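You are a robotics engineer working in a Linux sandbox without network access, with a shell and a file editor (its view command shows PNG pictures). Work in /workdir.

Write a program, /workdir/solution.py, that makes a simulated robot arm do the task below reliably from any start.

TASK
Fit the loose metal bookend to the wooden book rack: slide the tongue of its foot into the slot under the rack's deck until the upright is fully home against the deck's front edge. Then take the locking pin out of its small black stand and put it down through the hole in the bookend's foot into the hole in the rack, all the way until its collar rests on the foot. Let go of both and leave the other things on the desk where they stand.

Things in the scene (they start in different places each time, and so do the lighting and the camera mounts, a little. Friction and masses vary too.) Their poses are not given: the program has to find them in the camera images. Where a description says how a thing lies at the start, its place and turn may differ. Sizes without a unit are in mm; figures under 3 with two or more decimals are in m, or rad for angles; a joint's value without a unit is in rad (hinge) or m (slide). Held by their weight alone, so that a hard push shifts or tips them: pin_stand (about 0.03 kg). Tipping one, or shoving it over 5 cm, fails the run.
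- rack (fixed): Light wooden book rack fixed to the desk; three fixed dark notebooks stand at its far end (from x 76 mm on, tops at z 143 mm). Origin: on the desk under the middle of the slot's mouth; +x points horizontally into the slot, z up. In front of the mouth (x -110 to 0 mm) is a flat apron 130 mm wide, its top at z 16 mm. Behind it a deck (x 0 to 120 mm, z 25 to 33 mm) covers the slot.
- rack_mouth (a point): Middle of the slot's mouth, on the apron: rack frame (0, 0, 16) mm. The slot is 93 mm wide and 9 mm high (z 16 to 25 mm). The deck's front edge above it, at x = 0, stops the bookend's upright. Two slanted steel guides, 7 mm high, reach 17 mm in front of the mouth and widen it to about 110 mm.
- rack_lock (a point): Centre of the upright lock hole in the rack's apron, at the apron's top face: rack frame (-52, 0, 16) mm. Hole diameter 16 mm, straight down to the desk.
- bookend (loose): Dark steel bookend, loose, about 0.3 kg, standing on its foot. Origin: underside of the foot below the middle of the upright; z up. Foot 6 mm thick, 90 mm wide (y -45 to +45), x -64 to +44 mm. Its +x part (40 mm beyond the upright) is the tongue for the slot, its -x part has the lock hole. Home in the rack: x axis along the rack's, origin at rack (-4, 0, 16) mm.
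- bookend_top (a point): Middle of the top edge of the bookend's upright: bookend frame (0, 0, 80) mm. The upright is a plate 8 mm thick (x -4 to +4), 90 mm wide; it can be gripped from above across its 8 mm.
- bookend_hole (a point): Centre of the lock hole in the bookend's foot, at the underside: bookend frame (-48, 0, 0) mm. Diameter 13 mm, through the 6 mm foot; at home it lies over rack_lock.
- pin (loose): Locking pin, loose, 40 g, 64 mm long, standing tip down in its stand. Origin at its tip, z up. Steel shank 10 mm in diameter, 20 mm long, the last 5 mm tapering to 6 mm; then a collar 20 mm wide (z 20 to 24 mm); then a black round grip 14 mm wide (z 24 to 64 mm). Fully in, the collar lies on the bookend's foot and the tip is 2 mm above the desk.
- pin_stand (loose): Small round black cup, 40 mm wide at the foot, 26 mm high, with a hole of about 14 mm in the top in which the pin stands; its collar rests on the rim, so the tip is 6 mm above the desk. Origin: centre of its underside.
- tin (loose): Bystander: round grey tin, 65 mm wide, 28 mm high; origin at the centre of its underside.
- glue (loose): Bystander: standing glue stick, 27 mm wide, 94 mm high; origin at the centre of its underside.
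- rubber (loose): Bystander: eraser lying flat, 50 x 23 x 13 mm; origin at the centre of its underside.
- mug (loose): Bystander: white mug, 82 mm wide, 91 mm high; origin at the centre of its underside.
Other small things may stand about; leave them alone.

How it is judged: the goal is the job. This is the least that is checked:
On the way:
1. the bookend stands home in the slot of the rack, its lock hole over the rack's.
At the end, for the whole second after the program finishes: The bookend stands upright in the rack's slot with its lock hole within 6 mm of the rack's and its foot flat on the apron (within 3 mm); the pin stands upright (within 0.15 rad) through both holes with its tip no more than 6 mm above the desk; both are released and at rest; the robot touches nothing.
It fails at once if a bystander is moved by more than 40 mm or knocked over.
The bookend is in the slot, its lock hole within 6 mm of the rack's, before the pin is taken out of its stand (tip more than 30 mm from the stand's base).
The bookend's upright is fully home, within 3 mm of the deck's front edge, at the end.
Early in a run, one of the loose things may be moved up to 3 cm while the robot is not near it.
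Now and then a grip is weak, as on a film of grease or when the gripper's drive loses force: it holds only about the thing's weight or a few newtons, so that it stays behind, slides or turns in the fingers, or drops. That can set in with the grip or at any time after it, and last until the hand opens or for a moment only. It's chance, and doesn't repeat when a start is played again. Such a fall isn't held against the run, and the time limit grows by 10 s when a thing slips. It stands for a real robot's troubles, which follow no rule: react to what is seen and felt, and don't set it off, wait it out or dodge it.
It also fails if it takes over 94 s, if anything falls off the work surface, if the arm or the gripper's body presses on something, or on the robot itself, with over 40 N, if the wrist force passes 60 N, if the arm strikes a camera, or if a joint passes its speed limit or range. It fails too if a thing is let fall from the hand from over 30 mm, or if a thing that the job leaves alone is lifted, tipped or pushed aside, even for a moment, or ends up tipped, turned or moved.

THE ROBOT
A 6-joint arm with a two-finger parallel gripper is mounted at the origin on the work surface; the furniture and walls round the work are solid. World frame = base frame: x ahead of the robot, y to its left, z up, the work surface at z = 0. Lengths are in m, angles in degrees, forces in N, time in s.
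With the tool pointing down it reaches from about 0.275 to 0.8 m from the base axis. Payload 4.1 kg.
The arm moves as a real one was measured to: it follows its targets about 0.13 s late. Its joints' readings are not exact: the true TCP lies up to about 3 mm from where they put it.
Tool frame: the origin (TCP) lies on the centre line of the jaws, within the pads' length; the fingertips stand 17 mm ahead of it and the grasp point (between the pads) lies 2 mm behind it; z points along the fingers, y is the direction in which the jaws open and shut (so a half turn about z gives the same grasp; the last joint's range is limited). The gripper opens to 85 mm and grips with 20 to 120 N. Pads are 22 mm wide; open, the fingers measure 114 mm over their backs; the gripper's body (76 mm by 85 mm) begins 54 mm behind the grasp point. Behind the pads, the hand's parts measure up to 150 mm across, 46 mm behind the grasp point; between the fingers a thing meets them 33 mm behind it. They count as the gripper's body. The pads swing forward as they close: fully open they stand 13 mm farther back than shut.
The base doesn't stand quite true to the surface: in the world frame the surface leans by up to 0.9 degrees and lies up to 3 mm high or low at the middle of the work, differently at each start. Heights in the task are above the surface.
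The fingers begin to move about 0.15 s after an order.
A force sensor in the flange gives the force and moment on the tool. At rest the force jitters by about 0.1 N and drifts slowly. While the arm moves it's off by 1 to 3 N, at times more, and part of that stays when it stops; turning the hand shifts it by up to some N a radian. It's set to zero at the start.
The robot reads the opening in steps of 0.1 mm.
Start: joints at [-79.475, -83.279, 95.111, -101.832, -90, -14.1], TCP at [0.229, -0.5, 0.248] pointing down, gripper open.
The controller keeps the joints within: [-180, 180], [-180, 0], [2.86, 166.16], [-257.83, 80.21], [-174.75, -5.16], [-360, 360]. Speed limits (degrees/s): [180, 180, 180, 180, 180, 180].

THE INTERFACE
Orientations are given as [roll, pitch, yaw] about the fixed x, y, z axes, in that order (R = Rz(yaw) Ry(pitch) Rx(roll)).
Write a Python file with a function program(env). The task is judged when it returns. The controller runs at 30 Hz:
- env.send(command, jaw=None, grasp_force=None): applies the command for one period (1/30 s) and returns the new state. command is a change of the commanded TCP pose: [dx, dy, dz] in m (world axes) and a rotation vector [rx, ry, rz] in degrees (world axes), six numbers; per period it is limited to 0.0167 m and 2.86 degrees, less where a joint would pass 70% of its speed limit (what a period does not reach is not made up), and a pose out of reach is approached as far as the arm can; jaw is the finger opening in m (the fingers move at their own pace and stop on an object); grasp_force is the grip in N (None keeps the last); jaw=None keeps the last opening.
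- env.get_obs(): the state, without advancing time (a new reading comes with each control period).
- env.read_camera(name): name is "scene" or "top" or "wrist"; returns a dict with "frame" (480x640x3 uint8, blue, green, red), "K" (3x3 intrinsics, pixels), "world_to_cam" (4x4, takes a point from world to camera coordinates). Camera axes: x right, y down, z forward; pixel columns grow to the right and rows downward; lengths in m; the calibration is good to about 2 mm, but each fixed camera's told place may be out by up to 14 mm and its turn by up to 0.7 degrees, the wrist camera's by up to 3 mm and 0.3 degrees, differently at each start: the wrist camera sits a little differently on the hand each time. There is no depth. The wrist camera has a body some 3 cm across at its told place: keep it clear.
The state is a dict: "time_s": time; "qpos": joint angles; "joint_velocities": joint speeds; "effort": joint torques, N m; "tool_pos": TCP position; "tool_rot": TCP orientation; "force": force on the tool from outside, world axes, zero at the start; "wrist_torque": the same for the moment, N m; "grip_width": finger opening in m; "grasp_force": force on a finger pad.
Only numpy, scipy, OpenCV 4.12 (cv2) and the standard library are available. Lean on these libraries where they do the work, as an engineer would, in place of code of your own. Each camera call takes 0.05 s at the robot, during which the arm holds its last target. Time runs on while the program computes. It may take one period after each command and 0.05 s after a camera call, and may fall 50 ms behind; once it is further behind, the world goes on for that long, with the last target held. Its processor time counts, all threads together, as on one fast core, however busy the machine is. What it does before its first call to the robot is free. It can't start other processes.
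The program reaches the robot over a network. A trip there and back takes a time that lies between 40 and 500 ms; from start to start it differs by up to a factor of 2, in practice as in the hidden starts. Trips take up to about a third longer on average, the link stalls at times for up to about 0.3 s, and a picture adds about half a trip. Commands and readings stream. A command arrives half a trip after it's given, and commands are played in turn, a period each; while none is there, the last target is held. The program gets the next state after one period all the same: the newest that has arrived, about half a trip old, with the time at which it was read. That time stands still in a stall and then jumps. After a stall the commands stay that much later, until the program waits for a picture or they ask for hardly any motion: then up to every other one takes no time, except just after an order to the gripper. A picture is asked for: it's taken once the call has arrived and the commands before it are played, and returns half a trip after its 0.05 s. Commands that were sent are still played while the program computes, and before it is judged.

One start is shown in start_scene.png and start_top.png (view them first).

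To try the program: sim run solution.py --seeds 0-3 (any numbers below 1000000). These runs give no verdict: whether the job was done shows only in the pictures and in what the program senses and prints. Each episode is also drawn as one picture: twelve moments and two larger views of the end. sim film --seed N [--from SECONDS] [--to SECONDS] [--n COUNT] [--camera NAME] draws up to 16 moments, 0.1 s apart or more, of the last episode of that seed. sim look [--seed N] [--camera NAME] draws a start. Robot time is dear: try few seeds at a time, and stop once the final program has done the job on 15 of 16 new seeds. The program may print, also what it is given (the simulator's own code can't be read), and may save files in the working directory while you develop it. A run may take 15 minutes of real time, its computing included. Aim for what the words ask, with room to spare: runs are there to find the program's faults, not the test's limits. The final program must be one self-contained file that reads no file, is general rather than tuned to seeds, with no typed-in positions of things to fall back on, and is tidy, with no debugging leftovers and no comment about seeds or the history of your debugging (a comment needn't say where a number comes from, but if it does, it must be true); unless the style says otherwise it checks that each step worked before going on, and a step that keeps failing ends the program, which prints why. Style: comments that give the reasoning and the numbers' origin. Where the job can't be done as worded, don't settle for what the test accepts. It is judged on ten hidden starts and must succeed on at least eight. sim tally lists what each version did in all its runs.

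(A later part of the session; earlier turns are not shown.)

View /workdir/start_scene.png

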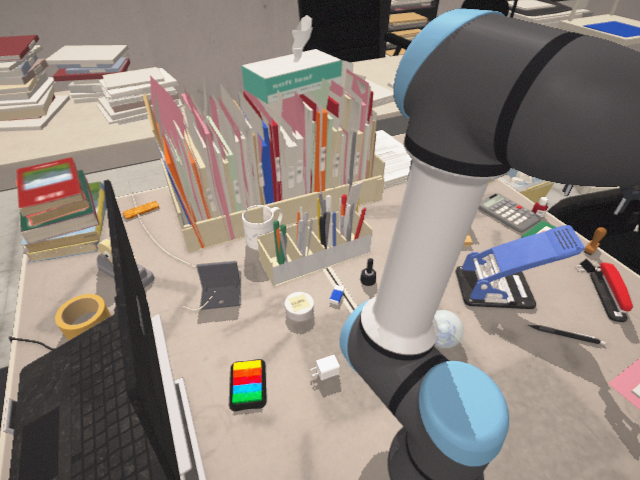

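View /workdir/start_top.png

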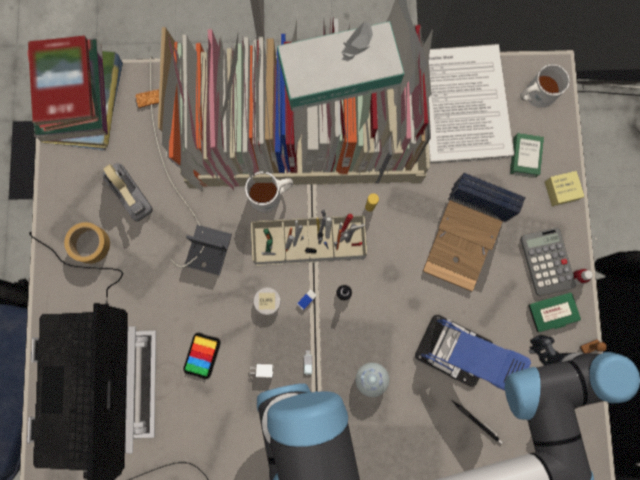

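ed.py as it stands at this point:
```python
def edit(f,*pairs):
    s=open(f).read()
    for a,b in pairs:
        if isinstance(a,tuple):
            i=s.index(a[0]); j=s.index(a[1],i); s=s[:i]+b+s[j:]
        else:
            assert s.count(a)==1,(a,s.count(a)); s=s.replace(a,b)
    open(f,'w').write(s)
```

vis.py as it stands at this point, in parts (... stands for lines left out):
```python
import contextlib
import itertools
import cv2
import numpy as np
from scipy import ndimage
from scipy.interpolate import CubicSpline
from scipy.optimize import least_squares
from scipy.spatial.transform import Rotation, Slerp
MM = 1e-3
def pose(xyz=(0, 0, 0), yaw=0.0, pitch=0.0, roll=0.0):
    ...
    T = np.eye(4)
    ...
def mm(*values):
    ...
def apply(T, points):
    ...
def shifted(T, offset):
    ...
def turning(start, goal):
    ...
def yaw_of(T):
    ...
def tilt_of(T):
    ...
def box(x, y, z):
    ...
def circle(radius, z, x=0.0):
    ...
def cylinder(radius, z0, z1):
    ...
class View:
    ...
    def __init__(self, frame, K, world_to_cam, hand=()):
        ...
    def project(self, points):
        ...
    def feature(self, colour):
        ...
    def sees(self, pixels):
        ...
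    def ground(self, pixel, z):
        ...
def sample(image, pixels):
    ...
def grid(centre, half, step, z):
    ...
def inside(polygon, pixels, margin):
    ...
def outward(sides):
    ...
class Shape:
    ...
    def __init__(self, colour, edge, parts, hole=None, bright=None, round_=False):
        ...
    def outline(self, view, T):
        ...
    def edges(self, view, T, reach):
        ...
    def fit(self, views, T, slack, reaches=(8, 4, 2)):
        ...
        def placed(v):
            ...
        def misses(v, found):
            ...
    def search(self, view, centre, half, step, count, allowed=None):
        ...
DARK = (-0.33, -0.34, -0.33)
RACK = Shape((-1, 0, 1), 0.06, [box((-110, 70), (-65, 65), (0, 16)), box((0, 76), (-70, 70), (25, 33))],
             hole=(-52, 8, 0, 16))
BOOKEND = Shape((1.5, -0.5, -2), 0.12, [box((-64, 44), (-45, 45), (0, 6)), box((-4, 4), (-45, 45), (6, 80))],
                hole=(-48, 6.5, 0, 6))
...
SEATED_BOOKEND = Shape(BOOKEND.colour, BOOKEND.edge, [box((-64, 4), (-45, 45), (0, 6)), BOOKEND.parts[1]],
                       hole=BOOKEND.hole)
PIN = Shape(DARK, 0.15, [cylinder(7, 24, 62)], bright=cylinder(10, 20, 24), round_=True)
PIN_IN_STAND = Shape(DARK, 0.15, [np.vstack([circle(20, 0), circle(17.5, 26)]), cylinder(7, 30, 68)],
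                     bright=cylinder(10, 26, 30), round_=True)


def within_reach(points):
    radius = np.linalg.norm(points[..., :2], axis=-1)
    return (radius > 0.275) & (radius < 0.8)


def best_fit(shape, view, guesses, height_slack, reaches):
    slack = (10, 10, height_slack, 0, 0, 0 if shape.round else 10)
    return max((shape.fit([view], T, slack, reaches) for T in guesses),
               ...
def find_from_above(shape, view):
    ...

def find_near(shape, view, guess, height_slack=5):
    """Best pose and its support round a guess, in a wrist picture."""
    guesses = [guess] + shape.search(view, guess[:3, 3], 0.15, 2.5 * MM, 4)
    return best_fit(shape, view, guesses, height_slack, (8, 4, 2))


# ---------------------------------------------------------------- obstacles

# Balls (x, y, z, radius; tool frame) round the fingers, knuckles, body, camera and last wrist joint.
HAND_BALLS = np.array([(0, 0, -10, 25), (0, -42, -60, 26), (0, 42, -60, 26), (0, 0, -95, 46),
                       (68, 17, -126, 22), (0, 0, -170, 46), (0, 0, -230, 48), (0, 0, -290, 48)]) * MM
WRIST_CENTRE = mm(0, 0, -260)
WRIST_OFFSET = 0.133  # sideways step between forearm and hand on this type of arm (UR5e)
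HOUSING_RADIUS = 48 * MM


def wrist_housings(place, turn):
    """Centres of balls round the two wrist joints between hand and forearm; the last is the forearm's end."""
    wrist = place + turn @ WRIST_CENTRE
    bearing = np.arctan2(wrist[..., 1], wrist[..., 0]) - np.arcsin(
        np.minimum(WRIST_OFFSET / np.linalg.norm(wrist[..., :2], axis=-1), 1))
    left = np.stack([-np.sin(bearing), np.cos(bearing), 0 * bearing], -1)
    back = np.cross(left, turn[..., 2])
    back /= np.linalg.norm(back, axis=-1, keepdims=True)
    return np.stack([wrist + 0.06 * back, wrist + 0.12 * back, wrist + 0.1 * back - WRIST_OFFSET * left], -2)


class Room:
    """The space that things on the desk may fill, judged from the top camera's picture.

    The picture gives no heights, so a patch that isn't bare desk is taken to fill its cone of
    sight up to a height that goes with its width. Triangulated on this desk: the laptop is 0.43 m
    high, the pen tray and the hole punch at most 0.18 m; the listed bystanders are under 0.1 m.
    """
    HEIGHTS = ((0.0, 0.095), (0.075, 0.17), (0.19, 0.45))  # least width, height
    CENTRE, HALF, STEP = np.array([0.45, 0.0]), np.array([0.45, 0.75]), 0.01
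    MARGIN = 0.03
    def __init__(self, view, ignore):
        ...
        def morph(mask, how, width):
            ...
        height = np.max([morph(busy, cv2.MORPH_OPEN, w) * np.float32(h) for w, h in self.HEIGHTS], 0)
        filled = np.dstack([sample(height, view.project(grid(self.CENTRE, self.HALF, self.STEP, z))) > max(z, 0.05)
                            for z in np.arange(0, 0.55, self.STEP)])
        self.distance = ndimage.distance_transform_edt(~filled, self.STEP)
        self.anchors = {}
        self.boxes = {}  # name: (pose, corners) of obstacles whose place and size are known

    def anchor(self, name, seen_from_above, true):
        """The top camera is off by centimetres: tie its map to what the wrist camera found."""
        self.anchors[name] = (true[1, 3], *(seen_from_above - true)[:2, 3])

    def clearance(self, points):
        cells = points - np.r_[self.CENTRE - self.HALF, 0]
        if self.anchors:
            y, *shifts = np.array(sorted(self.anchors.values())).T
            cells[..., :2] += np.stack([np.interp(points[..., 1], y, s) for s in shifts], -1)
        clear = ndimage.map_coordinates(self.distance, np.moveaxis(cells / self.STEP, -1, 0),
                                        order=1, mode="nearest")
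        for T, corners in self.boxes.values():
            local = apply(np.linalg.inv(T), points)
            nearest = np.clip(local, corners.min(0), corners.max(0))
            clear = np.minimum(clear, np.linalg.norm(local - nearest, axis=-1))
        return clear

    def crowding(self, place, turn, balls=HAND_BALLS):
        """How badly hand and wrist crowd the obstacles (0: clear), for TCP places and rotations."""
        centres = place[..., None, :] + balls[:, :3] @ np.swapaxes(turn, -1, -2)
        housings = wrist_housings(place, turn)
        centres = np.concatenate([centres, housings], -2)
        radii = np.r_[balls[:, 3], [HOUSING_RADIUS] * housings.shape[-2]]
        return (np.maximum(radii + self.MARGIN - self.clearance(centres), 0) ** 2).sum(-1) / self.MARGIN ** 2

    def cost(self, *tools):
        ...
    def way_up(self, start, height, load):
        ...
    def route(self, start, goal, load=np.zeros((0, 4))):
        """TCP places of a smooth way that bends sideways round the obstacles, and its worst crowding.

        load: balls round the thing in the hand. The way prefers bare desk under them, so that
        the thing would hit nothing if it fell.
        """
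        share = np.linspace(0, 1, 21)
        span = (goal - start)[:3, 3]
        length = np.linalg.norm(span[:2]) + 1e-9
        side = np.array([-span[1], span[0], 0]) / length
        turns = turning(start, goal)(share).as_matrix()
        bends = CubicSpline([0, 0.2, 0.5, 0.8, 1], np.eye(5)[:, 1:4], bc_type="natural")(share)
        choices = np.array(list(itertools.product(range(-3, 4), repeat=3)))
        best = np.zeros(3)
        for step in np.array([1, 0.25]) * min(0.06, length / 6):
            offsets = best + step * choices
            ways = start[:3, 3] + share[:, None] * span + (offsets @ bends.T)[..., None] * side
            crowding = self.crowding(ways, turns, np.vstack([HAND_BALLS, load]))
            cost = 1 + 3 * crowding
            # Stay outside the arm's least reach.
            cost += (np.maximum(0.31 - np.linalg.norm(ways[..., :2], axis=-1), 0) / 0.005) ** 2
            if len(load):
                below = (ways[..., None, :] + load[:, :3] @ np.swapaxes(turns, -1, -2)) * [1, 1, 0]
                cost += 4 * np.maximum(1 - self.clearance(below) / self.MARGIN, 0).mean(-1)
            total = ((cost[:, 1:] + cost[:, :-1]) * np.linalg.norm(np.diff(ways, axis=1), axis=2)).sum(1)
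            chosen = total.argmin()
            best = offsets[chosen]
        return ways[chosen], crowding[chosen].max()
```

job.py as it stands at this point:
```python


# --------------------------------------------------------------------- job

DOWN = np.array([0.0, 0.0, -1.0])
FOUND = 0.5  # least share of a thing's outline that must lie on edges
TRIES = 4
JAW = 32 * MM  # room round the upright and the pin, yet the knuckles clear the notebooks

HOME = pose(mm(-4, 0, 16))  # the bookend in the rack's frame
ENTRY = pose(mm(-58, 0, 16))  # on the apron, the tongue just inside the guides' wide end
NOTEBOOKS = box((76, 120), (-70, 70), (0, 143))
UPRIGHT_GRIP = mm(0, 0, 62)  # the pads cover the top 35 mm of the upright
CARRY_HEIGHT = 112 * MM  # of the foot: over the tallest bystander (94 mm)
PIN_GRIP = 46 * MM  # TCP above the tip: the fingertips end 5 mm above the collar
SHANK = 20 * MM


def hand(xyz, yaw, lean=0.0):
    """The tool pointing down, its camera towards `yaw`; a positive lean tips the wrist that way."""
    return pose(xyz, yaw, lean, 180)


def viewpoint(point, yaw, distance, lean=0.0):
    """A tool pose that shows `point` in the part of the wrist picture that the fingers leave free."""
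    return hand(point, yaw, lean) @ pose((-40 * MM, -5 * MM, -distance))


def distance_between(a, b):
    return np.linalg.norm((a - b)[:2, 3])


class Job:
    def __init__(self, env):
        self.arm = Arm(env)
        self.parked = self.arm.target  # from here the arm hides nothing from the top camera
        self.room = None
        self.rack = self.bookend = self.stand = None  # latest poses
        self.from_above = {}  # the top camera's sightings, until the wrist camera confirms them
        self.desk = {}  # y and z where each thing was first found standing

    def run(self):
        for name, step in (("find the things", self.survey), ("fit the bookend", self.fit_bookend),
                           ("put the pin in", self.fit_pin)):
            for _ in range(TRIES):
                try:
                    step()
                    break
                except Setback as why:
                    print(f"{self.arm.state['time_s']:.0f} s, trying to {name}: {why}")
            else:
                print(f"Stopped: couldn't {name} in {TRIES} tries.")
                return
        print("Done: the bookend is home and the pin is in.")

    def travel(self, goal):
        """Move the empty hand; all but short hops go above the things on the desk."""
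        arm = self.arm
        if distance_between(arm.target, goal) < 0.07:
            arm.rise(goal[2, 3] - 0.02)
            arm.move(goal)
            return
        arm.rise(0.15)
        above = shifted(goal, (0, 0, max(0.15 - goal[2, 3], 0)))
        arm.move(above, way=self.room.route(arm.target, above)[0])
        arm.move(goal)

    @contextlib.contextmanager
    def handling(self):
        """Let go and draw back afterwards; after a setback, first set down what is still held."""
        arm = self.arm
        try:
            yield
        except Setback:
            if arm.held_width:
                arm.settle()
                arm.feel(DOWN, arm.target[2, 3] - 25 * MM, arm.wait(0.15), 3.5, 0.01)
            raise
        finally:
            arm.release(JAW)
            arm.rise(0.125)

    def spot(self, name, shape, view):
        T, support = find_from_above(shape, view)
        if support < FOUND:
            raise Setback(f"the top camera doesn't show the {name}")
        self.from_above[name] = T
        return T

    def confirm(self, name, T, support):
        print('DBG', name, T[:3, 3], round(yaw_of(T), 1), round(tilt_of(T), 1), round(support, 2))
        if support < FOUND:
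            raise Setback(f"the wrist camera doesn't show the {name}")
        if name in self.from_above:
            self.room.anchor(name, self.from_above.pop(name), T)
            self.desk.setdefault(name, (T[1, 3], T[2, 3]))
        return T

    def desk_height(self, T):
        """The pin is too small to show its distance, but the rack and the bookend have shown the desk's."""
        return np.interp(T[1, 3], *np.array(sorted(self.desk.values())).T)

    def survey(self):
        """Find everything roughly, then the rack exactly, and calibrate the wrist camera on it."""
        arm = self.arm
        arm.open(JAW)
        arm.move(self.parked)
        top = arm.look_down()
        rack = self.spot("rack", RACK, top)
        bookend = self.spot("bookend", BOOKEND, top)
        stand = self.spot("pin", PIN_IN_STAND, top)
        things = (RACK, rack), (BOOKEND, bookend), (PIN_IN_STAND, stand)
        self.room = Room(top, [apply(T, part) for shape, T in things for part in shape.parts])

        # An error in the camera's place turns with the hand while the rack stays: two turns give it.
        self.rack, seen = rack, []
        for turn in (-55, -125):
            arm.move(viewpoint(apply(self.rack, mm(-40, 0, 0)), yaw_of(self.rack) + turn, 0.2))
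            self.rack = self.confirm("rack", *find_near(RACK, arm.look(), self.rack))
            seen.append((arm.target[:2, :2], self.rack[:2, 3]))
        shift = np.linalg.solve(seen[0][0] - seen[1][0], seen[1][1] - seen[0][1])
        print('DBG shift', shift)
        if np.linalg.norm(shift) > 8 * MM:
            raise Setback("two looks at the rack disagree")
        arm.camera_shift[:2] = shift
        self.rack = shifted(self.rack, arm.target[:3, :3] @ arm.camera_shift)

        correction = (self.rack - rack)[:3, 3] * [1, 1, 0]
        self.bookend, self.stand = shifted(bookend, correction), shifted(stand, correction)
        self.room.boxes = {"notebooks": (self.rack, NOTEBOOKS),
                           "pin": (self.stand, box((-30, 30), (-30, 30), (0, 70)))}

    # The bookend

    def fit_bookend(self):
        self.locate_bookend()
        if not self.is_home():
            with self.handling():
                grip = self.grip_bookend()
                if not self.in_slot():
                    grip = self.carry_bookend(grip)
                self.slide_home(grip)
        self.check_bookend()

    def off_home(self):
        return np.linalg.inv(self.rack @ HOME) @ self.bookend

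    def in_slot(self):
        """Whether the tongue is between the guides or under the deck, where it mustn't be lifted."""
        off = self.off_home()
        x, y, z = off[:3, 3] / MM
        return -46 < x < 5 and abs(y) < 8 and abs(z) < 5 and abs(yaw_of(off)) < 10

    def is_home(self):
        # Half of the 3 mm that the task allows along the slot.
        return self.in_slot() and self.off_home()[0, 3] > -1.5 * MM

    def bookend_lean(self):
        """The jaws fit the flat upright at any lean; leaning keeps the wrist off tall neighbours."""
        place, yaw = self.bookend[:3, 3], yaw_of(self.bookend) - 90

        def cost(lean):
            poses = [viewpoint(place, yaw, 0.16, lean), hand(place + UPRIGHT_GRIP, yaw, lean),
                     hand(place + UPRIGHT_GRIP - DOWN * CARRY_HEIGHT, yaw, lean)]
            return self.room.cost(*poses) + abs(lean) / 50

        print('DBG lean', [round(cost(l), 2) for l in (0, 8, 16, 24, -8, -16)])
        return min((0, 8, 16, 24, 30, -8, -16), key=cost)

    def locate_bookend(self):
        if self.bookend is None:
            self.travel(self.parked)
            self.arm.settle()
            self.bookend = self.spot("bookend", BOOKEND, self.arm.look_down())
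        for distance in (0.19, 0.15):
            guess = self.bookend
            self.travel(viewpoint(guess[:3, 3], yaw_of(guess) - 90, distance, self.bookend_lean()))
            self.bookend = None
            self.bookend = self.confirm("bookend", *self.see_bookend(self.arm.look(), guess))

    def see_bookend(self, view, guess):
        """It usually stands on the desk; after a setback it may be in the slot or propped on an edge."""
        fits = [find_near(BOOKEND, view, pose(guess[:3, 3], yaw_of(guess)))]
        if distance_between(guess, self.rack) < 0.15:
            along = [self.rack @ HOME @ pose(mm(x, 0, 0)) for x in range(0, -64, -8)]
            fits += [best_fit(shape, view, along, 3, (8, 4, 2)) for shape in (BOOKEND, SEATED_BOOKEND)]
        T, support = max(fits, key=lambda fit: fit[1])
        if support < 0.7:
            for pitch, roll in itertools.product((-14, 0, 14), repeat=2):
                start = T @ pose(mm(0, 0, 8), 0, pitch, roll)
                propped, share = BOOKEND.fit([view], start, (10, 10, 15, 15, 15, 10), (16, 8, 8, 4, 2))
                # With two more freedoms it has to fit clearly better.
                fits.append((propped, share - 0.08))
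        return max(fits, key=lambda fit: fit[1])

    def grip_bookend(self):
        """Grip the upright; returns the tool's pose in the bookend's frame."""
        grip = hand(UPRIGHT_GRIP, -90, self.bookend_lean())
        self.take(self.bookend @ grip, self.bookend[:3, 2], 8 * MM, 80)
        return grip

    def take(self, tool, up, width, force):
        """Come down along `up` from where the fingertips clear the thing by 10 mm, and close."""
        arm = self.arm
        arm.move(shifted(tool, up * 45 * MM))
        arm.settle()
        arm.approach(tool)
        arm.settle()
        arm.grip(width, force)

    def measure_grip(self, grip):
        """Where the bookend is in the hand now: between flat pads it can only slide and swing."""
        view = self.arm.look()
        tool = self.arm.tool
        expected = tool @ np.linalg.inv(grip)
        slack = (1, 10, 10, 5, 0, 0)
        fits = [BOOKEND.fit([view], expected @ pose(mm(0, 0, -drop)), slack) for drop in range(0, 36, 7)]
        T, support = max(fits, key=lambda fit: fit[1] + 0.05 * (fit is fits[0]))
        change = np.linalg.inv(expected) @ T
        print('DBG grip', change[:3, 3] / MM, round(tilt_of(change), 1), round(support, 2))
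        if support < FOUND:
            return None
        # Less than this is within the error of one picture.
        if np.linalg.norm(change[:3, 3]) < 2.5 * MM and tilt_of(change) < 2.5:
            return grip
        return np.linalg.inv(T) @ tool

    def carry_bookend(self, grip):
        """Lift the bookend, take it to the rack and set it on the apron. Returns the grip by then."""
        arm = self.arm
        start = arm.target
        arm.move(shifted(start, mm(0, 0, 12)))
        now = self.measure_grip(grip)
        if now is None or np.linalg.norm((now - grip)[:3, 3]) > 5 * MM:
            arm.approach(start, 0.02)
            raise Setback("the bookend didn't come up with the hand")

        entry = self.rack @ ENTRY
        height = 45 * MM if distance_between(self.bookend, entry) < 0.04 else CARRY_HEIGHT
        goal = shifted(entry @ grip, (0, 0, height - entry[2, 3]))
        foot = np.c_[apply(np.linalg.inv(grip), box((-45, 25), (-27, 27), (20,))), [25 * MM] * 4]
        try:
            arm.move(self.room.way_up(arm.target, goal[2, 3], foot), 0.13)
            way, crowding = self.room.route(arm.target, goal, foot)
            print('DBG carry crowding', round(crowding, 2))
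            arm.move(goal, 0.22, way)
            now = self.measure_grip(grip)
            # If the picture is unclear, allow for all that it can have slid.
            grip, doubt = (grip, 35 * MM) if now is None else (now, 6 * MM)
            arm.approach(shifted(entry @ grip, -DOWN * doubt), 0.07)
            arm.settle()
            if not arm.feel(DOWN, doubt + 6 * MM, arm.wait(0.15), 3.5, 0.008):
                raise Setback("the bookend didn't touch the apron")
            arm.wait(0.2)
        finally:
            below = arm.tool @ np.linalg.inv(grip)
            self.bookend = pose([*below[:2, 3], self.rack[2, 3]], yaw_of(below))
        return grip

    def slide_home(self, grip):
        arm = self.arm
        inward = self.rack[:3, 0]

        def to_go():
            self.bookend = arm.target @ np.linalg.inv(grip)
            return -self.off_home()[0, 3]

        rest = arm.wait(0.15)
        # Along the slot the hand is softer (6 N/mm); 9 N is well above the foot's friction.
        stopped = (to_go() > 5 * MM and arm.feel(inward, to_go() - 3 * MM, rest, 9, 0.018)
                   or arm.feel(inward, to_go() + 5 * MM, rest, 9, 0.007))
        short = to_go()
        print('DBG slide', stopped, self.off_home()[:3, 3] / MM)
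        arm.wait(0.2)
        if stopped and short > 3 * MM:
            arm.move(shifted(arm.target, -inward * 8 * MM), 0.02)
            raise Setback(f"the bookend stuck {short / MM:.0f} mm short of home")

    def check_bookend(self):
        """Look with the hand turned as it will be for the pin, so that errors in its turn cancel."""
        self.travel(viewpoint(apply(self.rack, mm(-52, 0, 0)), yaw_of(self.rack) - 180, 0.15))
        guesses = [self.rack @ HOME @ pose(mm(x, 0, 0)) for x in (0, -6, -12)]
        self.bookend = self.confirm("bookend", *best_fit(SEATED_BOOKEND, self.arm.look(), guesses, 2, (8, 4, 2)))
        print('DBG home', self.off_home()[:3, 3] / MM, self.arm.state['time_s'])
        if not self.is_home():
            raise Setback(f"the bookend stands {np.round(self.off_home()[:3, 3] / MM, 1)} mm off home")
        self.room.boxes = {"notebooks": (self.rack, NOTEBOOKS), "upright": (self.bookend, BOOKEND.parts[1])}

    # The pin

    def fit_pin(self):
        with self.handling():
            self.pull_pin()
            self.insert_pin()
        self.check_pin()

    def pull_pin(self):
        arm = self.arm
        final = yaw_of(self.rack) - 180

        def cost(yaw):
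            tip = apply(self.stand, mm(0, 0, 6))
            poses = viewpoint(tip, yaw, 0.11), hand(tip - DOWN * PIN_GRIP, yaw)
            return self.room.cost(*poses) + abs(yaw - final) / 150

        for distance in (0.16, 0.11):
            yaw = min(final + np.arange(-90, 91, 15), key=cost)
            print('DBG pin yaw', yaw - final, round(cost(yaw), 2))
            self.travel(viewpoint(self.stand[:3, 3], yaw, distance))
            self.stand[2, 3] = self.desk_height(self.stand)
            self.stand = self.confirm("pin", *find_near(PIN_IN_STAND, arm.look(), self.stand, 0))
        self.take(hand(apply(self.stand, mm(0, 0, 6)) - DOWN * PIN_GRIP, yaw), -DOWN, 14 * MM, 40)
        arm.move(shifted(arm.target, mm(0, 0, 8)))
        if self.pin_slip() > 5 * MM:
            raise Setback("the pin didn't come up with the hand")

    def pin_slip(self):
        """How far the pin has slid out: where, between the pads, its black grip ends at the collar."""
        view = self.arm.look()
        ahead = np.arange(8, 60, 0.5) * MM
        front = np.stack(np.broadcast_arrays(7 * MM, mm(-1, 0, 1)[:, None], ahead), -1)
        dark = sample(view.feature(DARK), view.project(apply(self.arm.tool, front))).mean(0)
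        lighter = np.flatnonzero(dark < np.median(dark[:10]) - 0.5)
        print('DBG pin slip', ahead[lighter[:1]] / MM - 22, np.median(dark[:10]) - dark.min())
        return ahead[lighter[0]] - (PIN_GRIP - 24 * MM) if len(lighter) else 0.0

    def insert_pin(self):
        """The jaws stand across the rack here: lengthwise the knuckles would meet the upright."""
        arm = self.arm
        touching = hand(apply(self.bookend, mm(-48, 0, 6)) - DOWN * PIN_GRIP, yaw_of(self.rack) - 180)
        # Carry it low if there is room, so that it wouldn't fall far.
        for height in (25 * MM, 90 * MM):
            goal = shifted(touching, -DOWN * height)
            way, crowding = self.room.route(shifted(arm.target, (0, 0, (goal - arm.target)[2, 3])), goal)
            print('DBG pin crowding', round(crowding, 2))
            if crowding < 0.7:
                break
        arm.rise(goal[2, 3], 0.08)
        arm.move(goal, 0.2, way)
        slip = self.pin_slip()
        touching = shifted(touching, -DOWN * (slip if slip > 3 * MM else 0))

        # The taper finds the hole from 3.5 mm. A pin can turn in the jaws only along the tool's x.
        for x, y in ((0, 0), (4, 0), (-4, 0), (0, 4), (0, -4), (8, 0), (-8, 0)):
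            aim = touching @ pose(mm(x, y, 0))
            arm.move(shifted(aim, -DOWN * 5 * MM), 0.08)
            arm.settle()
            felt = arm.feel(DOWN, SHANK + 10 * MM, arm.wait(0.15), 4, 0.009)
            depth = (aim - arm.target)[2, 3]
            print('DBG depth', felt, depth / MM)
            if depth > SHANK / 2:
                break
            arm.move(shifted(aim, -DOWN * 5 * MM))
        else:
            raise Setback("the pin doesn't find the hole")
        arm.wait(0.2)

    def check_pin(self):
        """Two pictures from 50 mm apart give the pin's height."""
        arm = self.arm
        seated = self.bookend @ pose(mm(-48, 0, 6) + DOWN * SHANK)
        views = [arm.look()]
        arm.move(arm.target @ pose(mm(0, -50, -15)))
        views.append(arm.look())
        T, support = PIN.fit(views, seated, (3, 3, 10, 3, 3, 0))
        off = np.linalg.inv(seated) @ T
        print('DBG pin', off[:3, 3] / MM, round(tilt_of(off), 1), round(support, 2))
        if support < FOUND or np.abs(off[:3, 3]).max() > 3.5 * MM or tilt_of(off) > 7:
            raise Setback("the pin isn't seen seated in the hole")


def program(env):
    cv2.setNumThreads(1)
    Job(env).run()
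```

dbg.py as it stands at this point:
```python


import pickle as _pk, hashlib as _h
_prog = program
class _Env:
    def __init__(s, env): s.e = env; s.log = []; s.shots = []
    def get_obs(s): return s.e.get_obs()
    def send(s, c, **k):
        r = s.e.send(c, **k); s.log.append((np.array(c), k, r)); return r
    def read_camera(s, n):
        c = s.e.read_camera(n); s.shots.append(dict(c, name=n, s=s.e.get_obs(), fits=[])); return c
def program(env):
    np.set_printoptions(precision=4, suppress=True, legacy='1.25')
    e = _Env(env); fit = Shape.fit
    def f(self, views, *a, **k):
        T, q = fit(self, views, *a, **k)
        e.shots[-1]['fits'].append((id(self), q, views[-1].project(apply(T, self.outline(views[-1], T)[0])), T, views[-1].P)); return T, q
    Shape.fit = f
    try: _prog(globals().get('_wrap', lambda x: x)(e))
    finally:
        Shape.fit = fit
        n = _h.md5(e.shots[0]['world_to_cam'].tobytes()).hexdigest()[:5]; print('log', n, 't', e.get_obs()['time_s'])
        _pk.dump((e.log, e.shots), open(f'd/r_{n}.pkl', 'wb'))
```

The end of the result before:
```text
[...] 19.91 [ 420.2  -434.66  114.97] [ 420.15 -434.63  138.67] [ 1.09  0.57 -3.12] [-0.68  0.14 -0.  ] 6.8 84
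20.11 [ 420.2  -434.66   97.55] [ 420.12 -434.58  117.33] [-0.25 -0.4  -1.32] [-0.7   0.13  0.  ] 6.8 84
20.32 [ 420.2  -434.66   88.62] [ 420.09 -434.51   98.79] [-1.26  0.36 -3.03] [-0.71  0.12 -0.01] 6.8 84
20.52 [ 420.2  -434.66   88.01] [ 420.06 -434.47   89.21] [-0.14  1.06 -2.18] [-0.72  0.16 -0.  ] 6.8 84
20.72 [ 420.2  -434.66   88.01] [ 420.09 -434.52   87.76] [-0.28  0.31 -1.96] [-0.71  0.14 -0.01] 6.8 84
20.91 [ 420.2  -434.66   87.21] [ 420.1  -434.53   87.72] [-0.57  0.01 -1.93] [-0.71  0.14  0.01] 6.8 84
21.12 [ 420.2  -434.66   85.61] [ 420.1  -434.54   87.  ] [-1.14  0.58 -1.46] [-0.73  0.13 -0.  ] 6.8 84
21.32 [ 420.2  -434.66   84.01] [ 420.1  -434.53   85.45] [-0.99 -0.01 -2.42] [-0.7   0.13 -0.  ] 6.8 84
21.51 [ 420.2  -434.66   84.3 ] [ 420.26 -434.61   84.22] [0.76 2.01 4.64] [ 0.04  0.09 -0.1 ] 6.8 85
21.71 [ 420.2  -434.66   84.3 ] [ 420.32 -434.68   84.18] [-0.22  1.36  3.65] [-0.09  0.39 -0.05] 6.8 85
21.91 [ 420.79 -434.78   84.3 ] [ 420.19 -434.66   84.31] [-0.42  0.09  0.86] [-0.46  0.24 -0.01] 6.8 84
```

```bash
cd /workdir; python3 - <<'E'
from ed import edit
edit('vis.py',(("class Room:","    def anchor"),'''# The desk's tall fixtures, to be kept clear of: boxes round points triangulated from the cameras.
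FURNITURE = [
    box((0, 372), (345, 620), (0, 440)),  # laptop on its riser
    box((690, 1000), (-300, 280), (0, 330)),  # row of files
    box((485, 595), (-165, 108), (0, 80)),  # pen tray
    box((490, 585), (-150, 80), (0, 165)),  # its pens
    box((200, 350), (-430, -280), (0, 80)),  # hole punch
    box((170, 310), (-520, -350), (0, 175)),  # its lever
]


class Room:
    """Where the hand mustn't go: the furniture, things of known pose, and clutter seen from above."""

    CENTRE, HALF, STEP = np.array([0.45, 0.0]), np.array([0.4, 0.7]), 0.005
    CLUTTER_HEIGHT = 95 * MM  # the picture gives no heights, so all count as the tallest bystander
    MARGIN = 30 * MM

    def __init__(self, view, ignore):
        """ignore: convex bodies (world points) that aren't clutter."""
        smooth = cv2.GaussianBlur(view.log, (0, 0), 1.0)
        desk = sample(smooth, view.project(grid(self.CENTRE, self.HALF / 2, self.STEP, 0)))
        change = smooth - np.median(desk.reshape(-1, 3), 0)
        light = change.mean(2)
        tint = np.linalg.norm(change - light[..., None], axis=2)
        # A shadow keeps the desk's tint and about half its light.
        busy = ((tint > 0.06) | (light > 0.25) | (light < -0.85)).astype(np.uint8)
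        for body in ignore:
            hull = cv2.convexHull(view.project(body).astype(np.int32))
            cv2.fillConvexPoly(busy, hull, 0)
            cv2.polylines(busy, [hull], True, 0, 7)
        plan = sample(busy, view.project(grid(self.CENTRE, self.HALF, self.STEP, 0)))
        # Fill gaps in things, then drop cables and the seam in the desk.
        plan = cv2.morphologyEx(plan, cv2.MORPH_CLOSE, np.ones((5, 5), np.uint8))
        plan = cv2.morphologyEx(plan, cv2.MORPH_OPEN, np.ones((3, 3), np.uint8))
        self.distance = ndimage.distance_transform_edt(plan == 0, self.STEP)
        self.anchors = {}
        self.boxes = {}  # name: (pose, corners)

'''),
(("    def clearance","    def crowding"),'''    def clearance(self, points):
        cells = points[..., :2] - (self.CENTRE - self.HALF)
        if self.anchors:
            y, *shifts = np.array(sorted(self.anchors.values())).T
            cells += np.stack([np.interp(points[..., 1], y, s) for s in shifts], -1)
        beside = ndimage.map_coordinates(self.distance, np.moveaxis(cells / self.STEP, -1, 0),
                                         order=1, mode="nearest")
        squared = beside ** 2 + np.maximum(points[..., 2] - self.CLUTTER_HEIGHT, 0) ** 2
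        known = [(apply(np.linalg.inv(T), points), corners) for T, corners in self.boxes.values()]
        for local, corners in known + [(points, corners) for corners in FURNITURE]:
            gap = local - np.clip(local, corners.min(0), corners.max(0))
            squared = np.minimum(squared, np.einsum("...i,...i", gap, gap))
        return np.sqrt(squared)

'''),
(("        return (np.maximum(radii","    def cost"),'''        overlap = radii + self.MARGIN - self.clearance(centres)
        # A hand that leans far brings the wrist down to the desk, or the forearm's end to the base.
        low = HOUSING_RADIUS + self.MARGIN - housings[..., 2]
        folded = LEAST_FOREARM_RADIUS - np.linalg.norm(housings[..., -1:, :2], axis=-1)
        overlap = np.concatenate([overlap, low, 2 * folded], -1)
        return (np.maximum(overlap / self.MARGIN, 0) ** 2).sum(-1)

'''),
("HOUSING_RADIUS = 48 * MM\n","HOUSING_RADIUS = 48 * MM\nLEAST_FOREARM_RADIUS = 0.19\n"),
("            # Stay outside the arm's least reach.\n            cost += (np.maximum(0.31 - np.linalg.norm(ways[..., :2], axis=-1), 0) / 0.005) ** 2\n",
 "            cost += 100 * ~within_reach(ways)\n"),
("np.array([1, 0.25]) * min(0.06, length / 6):\n            offsets = best + step * choices","((coarse, 3), (coarse / 2, 1), (coarse / 4, 1), (coarse / 4, 1)):\n            offsets = best + step * np.array(list(itertools.product(range(-count, count + 1), repeat=3)))"),
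("for step in ((","for step, count in (("),
("        choices = np.array(list(itertools.product(range(-3, 4), repeat=3)))\n        best = np.zeros(3)\n","        best, coarse = np.zeros(3), min(0.06, length / 6)\n"),
('''

def within_reach''','''
# A fallen pin rests on its collar and the end of its grip, which raises the tip by 4.3 degrees.
# LYING is its pose in a frame on the surface under the middle of the grip, x from tip to grip.
LYING = pose(mm(0, 0, 8.5), pitch=94.3) @ pose(mm(0, 0, -44))
LYING_PIN = Shape(DARK, 0.15, [apply(LYING, cylinder(7, 24, 63))])
LYING_STEEL = [Shape(colour, 0.1, [apply(LYING, cylinder(5, 5, 20)), apply(LYING, cylinder(10, 20, 24))])
               for colour in (DARK, tuple(-c for c in DARK))]


def within_reach'''),
('''# ---------------------------------------------------------------- obstacles''','''def find_lying_pin(view, centre, half, surface):
    """The black grip gives the pin's line; the steel, lighter or darker than the desk, which way it points.

    surface: gives the height of what is under a pose.
    """
    fits = []
    for guess in LYING_PIN.search(view, centre, half, 2 * MM, 12):
        for turn in (0, 180):
            start = pose([*guess[:2, 3], surface(guess)], yaw_of(guess) + turn)
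            T, support = LYING_PIN.fit([view], start, (5, 5, 0, 0, 0, 10))
            steel = np.maximum(*(shape.edges(view, T, 2)[3] for shape in LYING_STEEL))
            if len(steel):
                fits.append((T, 0.7 * support + 0.3 * steel.mean()))
    return max(fits, key=lambda fit: fit[1], default=(None, 0.0))


# ---------------------------------------------------------------- obstacles'''))

edit('job.py',
('''            arm.move(goal)
            return
''','''            arm.move(goal, 0.1)
            return
'''),
('''        arm.rise(0.15)
        above = shifted(goal, (0, 0, max(0.15 - goal[2, 3], 0)))
        arm.move(above, way=self.room.route(arm.target, above)[0])
        arm.move(goal)
''','''        arm.rise(0.15)
        above = shifted(goal, (0, 0, max(0.15 - goal[2, 3], 0)))
        arm.move(above, way=self.room.route(arm.target, above)[0])
        arm.move(goal, 0.1)

    def look_at(self, point, yaw, distance, lean=0.0):
        """Take a wrist picture of a point, standing off to one side where there is little room."""
        ideal = viewpoint(point, yaw, distance, lean)
        choices = [ideal @ pose(mm(x, y, 0)) for x in (-25, 0, 15) for y in range(-60, 61, 20)]
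        self.travel(min(choices, key=lambda T: self.room.cost(T) + 8 * distance_between(T, ideal)))
        return self.arm.look()
'''),
('''            self.travel(viewpoint(guess[:3, 3], yaw_of(guess) - 90, distance, self.bookend_lean()))
            self.bookend = None
            self.bookend = self.confirm("bookend", *self.see_bookend(self.arm.look(), guess))
''','''            view = self.look_at(guess[:3, 3], yaw_of(guess) - 90, distance, self.bookend_lean())
            self.bookend = None  # if it isn't there, the next try asks the top camera
            self.bookend = self.confirm("bookend", *self.see_bookend(view, guess))
'''),
(("            poses = [viewpoint(place","            return self.room.cost(*poses) + abs(lean)"),'''            poses = [hand(place + UPRIGHT_GRIP + mm(0, 0, up), yaw, lean) for up in (0, 45, 90)]
'''),
('''        self.travel(viewpoint(apply(self.rack, mm(-52, 0, 0)), yaw_of(self.rack) - 180, 0.15))
''','''        view = self.look_at(apply(self.rack, mm(-52, 0, 0)), self.pin_yaw, 0.15)
'''),
("SEATED_BOOKEND, self.arm.look(), guesses","SEATED_BOOKEND, view, guesses"),
("(self.bookend, BOOKEND.parts[1])}","(self.bookend, BOOKEND.parts[1]),\n                           \"deck\": (self.rack, RACK.parts[1])}"),
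("        self.from_above = {}","        self.pin_left_at = None  # where the hand last had the pin\n        self.from_above = {}"),
(("    def fit_pin","    def pin_slip"),'''    @property
    def pin_yaw(self):
        """Over the hole the jaws stand across the rack: lengthwise the knuckles would meet the upright."""
        return yaw_of(self.rack) - 180

    @property
    def hole(self):
        """The pose of the pin as its tip enters the bookend's hole."""
        return pose(apply(self.bookend, mm(-48, 0, 6)), self.pin_yaw)

    def fit_pin(self):
        left = self.pin_left_at
        if left is not None and distance_between(left, self.hole) < 0.03 and self.pin_is_seated():
            return
        in_stand = (left is None or distance_between(left, self.stand) < 0.03) and self.pin_is_in_stand()
        with self.handling():
            grip = self.pull_pin() if in_stand else self.pick_up_pin(self.locate_fallen_pin())
            try:
                self.insert_pin(self.carry_pin(grip, in_stand))
            finally:
                self.pin_left_at = self.arm.tool
        if not self.pin_is_seated():
            raise Setback("the pin isn't seen seated in the hole")

    def stand_yaw(self):
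        """The pin is round, so the hand can take it at whichever turn has the most room."""
        place = apply(self.stand, mm(0, 0, 6)) - DOWN * PIN_GRIP

        def cost(turn):
            poses = [hand(place + mm(0, 0, up), self.pin_yaw + turn) for up in (0, 50)]
            return self.room.cost(*poses) + abs(turn) / 150

        return self.pin_yaw + min(range(-90, 91, 15), key=cost)

    def pin_is_in_stand(self):
        for distance in (0.17, 0.115):
            self.stand[2, 3] = self.desk_height(self.stand)
            view = self.look_at(self.stand[:3, 3], self.stand_yaw(), distance)
            T, support = find_near(PIN_IN_STAND, view, self.stand, 0)
            # The stand alone makes up half the outline, so the pin has to show as well.
            if support < FOUND or PIN.edges(view, shifted(T, mm(0, 0, 6)), 3)[3].mean() < 0.4:
                print('DBG no pin in stand', support, PIN.edges(view, shifted(T, mm(0, 0, 6)), 3)[3].mean())
                return False
            self.stand = self.confirm("pin", T, support)
        return True

    def pull_pin(self):
        """Grip the pin, with the hand turned as it was for the picture; returns the tool in the pin's frame."""
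        arm = self.arm
        grip = hand(-DOWN * PIN_GRIP, 0)
        self.take(pose(apply(self.stand, mm(0, 0, 6)), yaw_of(arm.target)) @ grip, -DOWN, 14 * MM, 40)
        arm.move(shifted(arm.target, mm(0, 0, 10)))
        if self.pin_slip() > 4 * MM:
            arm.release(JAW)
            raise Setback("the pin didn't come up with the hand")
        return grip

    def surface_under(self, T):
        x, y, _ = apply(np.linalg.inv(self.rack), T[:3, 3]) / MM
        # The bookend's foot, the deck and the apron: x from, x to, half width, height.
        for near, far, half, top in ((-68, 0, 45, 22), (0, 76, 70, 33), (-110, 0, 65, 16)):
            if near < x < far and abs(y) < half:
                return self.rack[2, 3] + top * MM
        return self.desk_height(T)

    def locate_fallen_pin(self):
        """Look round where the pin was lost, then watch it until it lies still."""
        start = self.stand if self.pin_left_at is None else self.pin_left_at
        for offset in ((0, 0), (-0.13, 0), (0.13, 0), (0, 0.25)):
            point = np.r_[start[:2, 3] + offset, self.desk_height(start)]
            if self.room.cost(viewpoint(point, self.pin_yaw, 0.22)) > 1:
                continue
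            T, support = find_lying_pin(self.look_at(point, self.pin_yaw, 0.22), point, 0.2, self.surface_under)
            print('DBG lying', support)
            if support < 0.7:
                continue
            for _ in range(6):
                before = T
                view = self.look_at(T[:3, 3], self.pin_yaw, 0.19)
                T, support = find_lying_pin(view, T[:3, 3], 0.1, self.surface_under)
                self.confirm("fallen pin", T, support)
                if distance_between(T, before) < 1.5 * MM:
                    return T
            self.pin_left_at = T
            raise Setback("the pin keeps rolling")
        raise Setback("the pin is nowhere to be seen")

    def over_hole(self, grip):
        """The cost and tool pose of the roomiest way to hold the pin's tip at the hole."""
        poses = [self.hole @ pose(yaw=turn) @ grip for turn in range(0, 360, 15)]
        return min(((self.room.cost(shifted(T, DOWN * SHANK)), T) for T in poses), key=lambda c: c[0])

    def pick_up_pin(self, lying):
        """Grip a lying pin with the hand leaning; leaning as far the other way then stands it upright."""
        arm = self.arm
        self.room.boxes["stand"] = (self.stand, box((-20, 20), (-20, 20), (0, 26)))
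        self.pin_left_at = lying
        to_pin = np.linalg.inv(lying @ LYING)

        def touching(lean):
            # The corner of the fingertips (17 mm ahead, 11 mm aside) is on the surface.
            height = 17 * np.cos(np.radians(lean)) + 11 * np.sin(np.radians(abs(lean)))
            return lying @ hand(mm(4, 0, height), 0 if lean > 0 else 180, lean)

        def cost(tool):
            return self.room.cost(tool) + self.over_hole(to_pin @ tool)[0]

        tool = min(map(touching, (45, 35, 55, 25, -45, -35, -55)), key=cost)
        print('DBG pick', [(round(self.room.cost(touching(l)), 1), round(cost(touching(l)), 1)) for l in (45, 35, 55, 25, -45, -35, -55)])
        if cost(tool) > 8:
            raise Setback("there is no room for the hand where the pin lies")
        self.travel(shifted(tool, mm(0, 0, 150)))
        arm.settle()
        arm.approach(shifted(tool, mm(0, 0, 5)), 0.08)
        arm.settle()
        arm.feel(DOWN, 11 * MM, arm.wait(0.15), 3.5, 0.006)
        # The pads swing forward as they close.
        arm.move(shifted(arm.target, mm(0, 0, 2.5)))
        arm.settle()
        arm.grip(14 * MM, 50)
        return to_pin @ arm.target

'''),
(("    def insert_pin","def program"),'''    def carry_pin(self, grip, upright):
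        """Bring the pin over the hole; returns the tool pose at which its tip enters."""
        arm = self.arm
        entering = self.hole @ grip if upright else self.over_hole(grip)[1]
        tip = np.r_[apply(np.linalg.inv(grip), mm(0, 0, 8)), 8 * MM][None]
        # Carry it low if there is room, so that it wouldn't fall far.
        for height in (25 * MM, 100 * MM) if upright else (120 * MM,):
            goal = shifted(entering, -DOWN * height)
            way, crowding = self.room.route(shifted(arm.target, (0, 0, (goal - arm.target)[2, 3])), goal, tip)
            print('DBG pin crowding', round(crowding, 2))
            if crowding < 0.6:
                break
        arm.rise(goal[2, 3], 0.08)
        arm.move(goal, 0.2, way)
        slip = self.pin_slip() if upright else 0.0
        return shifted(entering, -DOWN * max(slip, 0))

    def insert_pin(self, entering):
        arm = self.arm
        across = entering[:3, 1]
        along = np.cross(across, DOWN)
        # The taper finds the hole from 3.5 mm. The jaws centre the pin, so it is off mostly along the pads.
        for x, y in ((0, 0), (4, 0), (-4, 0), (0, 4), (0, -4), (8, 0), (-8, 0)):
            aim = shifted(entering, (x * along + y * across) * MM)
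            arm.move(shifted(aim, -DOWN * 6 * MM), 0.08)
            arm.settle()
            felt = arm.feel(DOWN, SHANK + 10 * MM, arm.wait(0.15), 3.5, 0.008)
            depth = (aim - arm.target)[2, 3]
            print('DBG depth', felt, depth / MM)
            if depth > SHANK / 2:
                arm.wait(0.2)
                return
            arm.move(shifted(aim, -DOWN * 6 * MM))
        raise Setback("the pin doesn't find the hole")

    def pin_is_seated(self):
        """Two pictures from 50 mm apart give the pin's height."""
        seated = shifted(self.hole, DOWN * SHANK)
        views = []
        for side in (0, -50):
            self.travel(hand(seated[:3, 3], self.pin_yaw) @ pose(mm(-10, side, -125)))
            views.append(self.arm.look())
        T, support = PIN.fit(views, seated, (3, 3, 10, 3, 3, 0))
        off = np.linalg.inv(seated) @ T
        print('DBG seated', off[:3, 3] / MM, round(tilt_of(off), 1), round(support, 2))
        # The task allows the tip 4 mm of height and 8.6 degrees.
        return support > FOUND and np.abs(off[:3, 3]).max() < 4 * MM and tilt_of(off) < 8


'''),
("        return pose(apply(self.bookend, mm(-48, 0, 6)), self.pin_yaw)","        return pose([*apply(self.bookend, mm(-48, 0, 0))[:2], self.rack[2, 3] + 22 * MM], self.pin_yaw)"),
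("            arm.rise(goal[2, 3] - 0.02)\n","            turn = turning(arm.target, goal)\n            arm.rise(max(goal[2, 3] - 0.02, 0.125))\n"),
("            turn = turning(arm.target, goal)\n",""))
E
cat vis.py arm.py job.py dbg.py > dev.py
sed -i "s/^B=.*/B={i:(b.min(0),b.max(0)) for i,b in zip('laptop files tray pens punch lever'.split(),FURNITURE)}/" path.py
cat > drop.py <<'E'

_carry = Job.carry_pin
def _c(self, grip, upright):
    if getattr(self, '_d', 0): return _carry(self, grip, upright)
    self._d = 1; arm = self.arm; rng = np.random.default_rng(int(self.rack[0, 3] * 100))
    arm.rise(0.09, 0.08)
    d = (self.hole - self.stand)[:3, 3] * [1, 1, 0]; p = self.stand[:3, 3] + d * 0.4
    T = hand(p + [0, 0, 0.066], self.pin_yaw + rng.uniform(-60, 60), rng.choice([-5, 5]))
    arm.move(shifted(T, (0, 0, .025))); arm.move(T); arm.settle(); arm.release(JAW)
    raise Setback('induced drop')
Job.carry_pin = _c
E
cat dev.py drop.py > devdrop.py
python3 -c "import devdrop" && sim run dev.py --seeds 2,31 > o.txt && sim run devdrop.py --seeds 0,19 >> o.txt; grep -vE "DBG (rack|shift)|printed" o.txt
```

```text
seed 2: ran (48.01 s, 2.46 s of it while the program computed)
  peaks (forces smoothed over 0.04 s; joint_speed as a share of its limit): {'wrist_N': 21.92, 'joint_speed': 0.46}
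    DBG lean [2.08, 1.6, 1.56, 2.09, 4.26, 8.32]
    DBG bookend [0.6289 0.2156 0.0011] -19.5 0.0 0.88
    DBG lean [6.23, 4.12, 3.27, 3.18, 10.25, 16.15]
    DBG bookend [0.629  0.2158 0.0014] -19.6 0.0 0.88
    DBG lean [6.28, 4.14, 3.28, 3.17, 10.34, 16.28]
    DBG grip [ 0.4939 -0.0351  0.5727] 0.5 0.91
    DBG carry crowding 0.96
    DBG grip [0.5257 0.3488 0.4369] 0.7 0.91
    DBG slide True [-0.4938  0.     -1.5521]
    DBG bookend [ 0.5832 -0.4116  0.0104] -21.9 0.0 0.87
    DBG home [-0.1927 -1.5045 -2.1644] 30.4167
    DBG pin [ 0.5108 -0.254  -0.0023] 0.0 0.0 0.83
    DBG pin [ 0.5108 -0.2543 -0.0023] 0.0 0.0 0.82
    DBG pin slip [-2.] 2.3277445
    DBG pin crowding 0.11
    DBG pin slip [-2.] 2.102624
    DBG depth True 19.62215101241522
    DBG seated [-1.2302  0.3545 -1.1547] 1.8 0.95
    Done: the bookend is home and the pin is in.
    log 58cab t 46.6167
seed 31: ran (50.08 s, 2.41 s of it while the program computed)
  peaks (forces smoothed over 0.04 s; joint_speed as a share of its limit): {'wrist_N': 22.27, 'joint_speed': 0.46}
    DBG lean [21.35, 8.58, 1.96, 1.65, 33.43, 34.98]
    DBG bookend [0.4267 0.3794 0.0004] 7.2 0.0 0.99
    DBG lean [42.54, 21.86, 9.23, 6.75, 56.15, 59.53]
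    DBG bookend [0.4273 0.3792 0.0013] 7.0 0.0 0.84
    DBG lean [41.67, 21.3, 8.89, 6.54, 55.5, 58.72]
    DBG grip [ 0.808  -0.5506  0.8799] 0.0 0.93
    DBG carry crowding 0.6
    DBG grip [ 0.8377 -0.3286  0.6892] 0.1 0.88
    DBG slide True [-0.9439 -0.     -1.3985]
    DBG bookend [ 0.5061 -0.4574  0.0136] -7.8 0.0 0.91
    DBG home [-0.1722 -1.2393 -2.1774] 32.1667
    DBG pin [ 0.4682 -0.33   -0.001 ] 0.0 0.0 0.8
    DBG pin [ 0.4681 -0.3303 -0.001 ] 0.0 0.0 0.8
    DBG pin slip [-3.] 1.5191541
    DBG pin crowding 0.11
    DBG pin slip [-3.] 1.5481744
    DBG depth True 20.703222552137806
    DBG seated [-1.3507  0.3581 -2.3907] 1.6 0.9
    Done: the bookend is home and the pin is in.
    log 76d26 t 48.6583
seed 2 drawn, picture: /workdir/pics/film_26_2.png
seed 31 drawn, picture: /workdir/pics/film_26_31.png
2 run
seed 0: ran (60.28 s, 6.34 s of it while the program computed)
  peaks (forces smoothed over 0.04 s; joint_speed as a share of its limit): {'wrist_N': 25.5, 'joint_speed': 0.43}
    DBG lean [0.09, 0.16, 0.32, 0.48, 2.8, 5.65]
    DBG bookend [0.5227 0.3059 0.0055] 10.7 0.0 0.91
    DBG lean [0.0, 0.16, 0.32, 0.48, 1.69, 6.91]
    DBG bookend [0.5225 0.306  0.0058] 10.7 0.0 0.98
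    DBG lean [0.0, 0.16, 0.32, 0.48, 1.7, 6.96]
    DBG grip [-0.3787  0.2566  0.3257] 1.0 0.96
    DBG carry crowding 0.64
    DBG grip [-0.4027  0.4674  0.0597] 0.9 0.94
    DBG slide True [-0.2249  0.     -0.9636]
    DBG bookend [ 0.5419 -0.3813  0.0153] -24.5 0.0 0.83
    DBG home [-0.1177 -0.0067 -2.1955] 30.4333
    DBG pin [ 0.4402 -0.212   0.0023] 0.0 0.0 0.79
    DBG pin [ 0.4403 -0.2118  0.0023] 0.0 0.0 0.68
    DBG pin slip [-2.5] 1.4654698
    40 s, trying to put the pin in: induced drop
    DBG lying 0.67409104
    DBG lying 0.72400934
    DBG fallen pin [ 0.1182 -0.4043  0.0012] -130.6 0.0 0.45
    47 s, trying to put the pin in: the wrist camera doesn't show the fallen pin
    DBG lying 0.679994
    DBG lying 0.7401427
    DBG fallen pin [ 0.1174 -0.4053  0.0012] -130.6 0.0 0.46
    53 s, trying to put the pin in: the wrist camera doesn't show the fallen pin
    DBG lying 0.6716686
    DBG lying 0.71626395
    DBG fallen pin [ 0.1174 -0.4053  0.0012] -130.6 0.0 0.44
    59 s, trying to put the pin in: the wrist camera doesn't show the fallen pin
    Stopped: couldn't put the pin in in 4 tries.
    log 59a6f t 58.875
seed 19: ran (81.94 s, 5.14 s of it while the program computed)
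  peaks (forces smoothed over 0.04 s; joint_speed as a share of its limit): {'wrist_N': 24.42, 'joint_speed': 0.48}
    DBG lean [0.0, 0.32, 1.28, 2.98, 0.16, 0.32]
    DBG bookend [0.5162 0.2188 0.0012] 6.4 0.0 0.92
    DBG lean [0.0, 0.16, 0.56, 1.52, 0.16, 0.32]
    DBG bookend [0.5161 0.2189 0.0015] 6.4 0.0 0.92
    DBG lean [0.0, 0.16, 0.55, 1.51, 0.16, 0.32]
    DBG grip [0.2741 0.463  0.7993] 1.3 0.99
    DBG carry crowding 0.83
    DBG grip [0.3111 0.695  0.471 ] 0.9 0.96
    DBG slide True [-0.8956 -0.     -1.5663]
    DBG bookend [ 0.6018 -0.3861  0.0125] -23.3 0.0 0.89
    DBG home [-0.2011 -0.6973 -2.9646] 30.7833
    DBG pin [ 0.4056 -0.1613 -0.0002] 0.0 0.0 0.9
    DBG pin [ 0.4059 -0.1615 -0.0002] 0.0 0.0 0.78
    DBG pin slip [-0.5] 1.3391771
    41 s, trying to put the pin in: induced drop
    DBG lying 0.71860445
    DBG fallen pin [ 0.5143 -0.272  -0.0006] -31.1 0.0 0.76
    DBG fallen pin [ 0.5145 -0.2722 -0.0006] -31.3 0.0 0.72
    DBG pick [(4.4, 4.8), (3.3, 4.0), (13.0, 13.0), (1.6, 3.6), (2.3, 2.7), (0.3, 1.0), (10.3, 10.3)]
    54 s, trying to put the pin in: the fingers closed to 11.5 mm, not 14 mm
    DBG lying 0.762462
    DBG fallen pin [ 0.5144 -0.2724 -0.0005] -31.6 0.0 0.73
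    DBG pick [(4.4, 4.8), (3.3, 4.0), (12.9, 12.9), (1.6, 3.6), (2.3, 2.6), (0.3, 1.0), (10.2, 10.2)]
    67 s, trying to put the pin in: the fingers closed to 11.5 mm, not 14 mm
    DBG lying 0.7550669
    DBG fallen pin [ 0.5143 -0.2726 -0.0006] -31.8 0.0 0.72
    DBG pick [(4.4, 4.8), (3.3, 4.0), (12.9, 12.9), (1.6, 3.6), (2.3, 2.6), (0.3, 1.0), (10.1, 10.1)]
    80 s, trying to put the pin in: the fingers closed to 11.5 mm, not 14 mm
    Stopped: couldn't put the pin in in 4 tries.
    log a371a t 80.5
seed 0 drawn, picture: /workdir/pics/film_28_0.png
seed 19 drawn, picture: /workdir/pics/film_28_19.png
2 run
```

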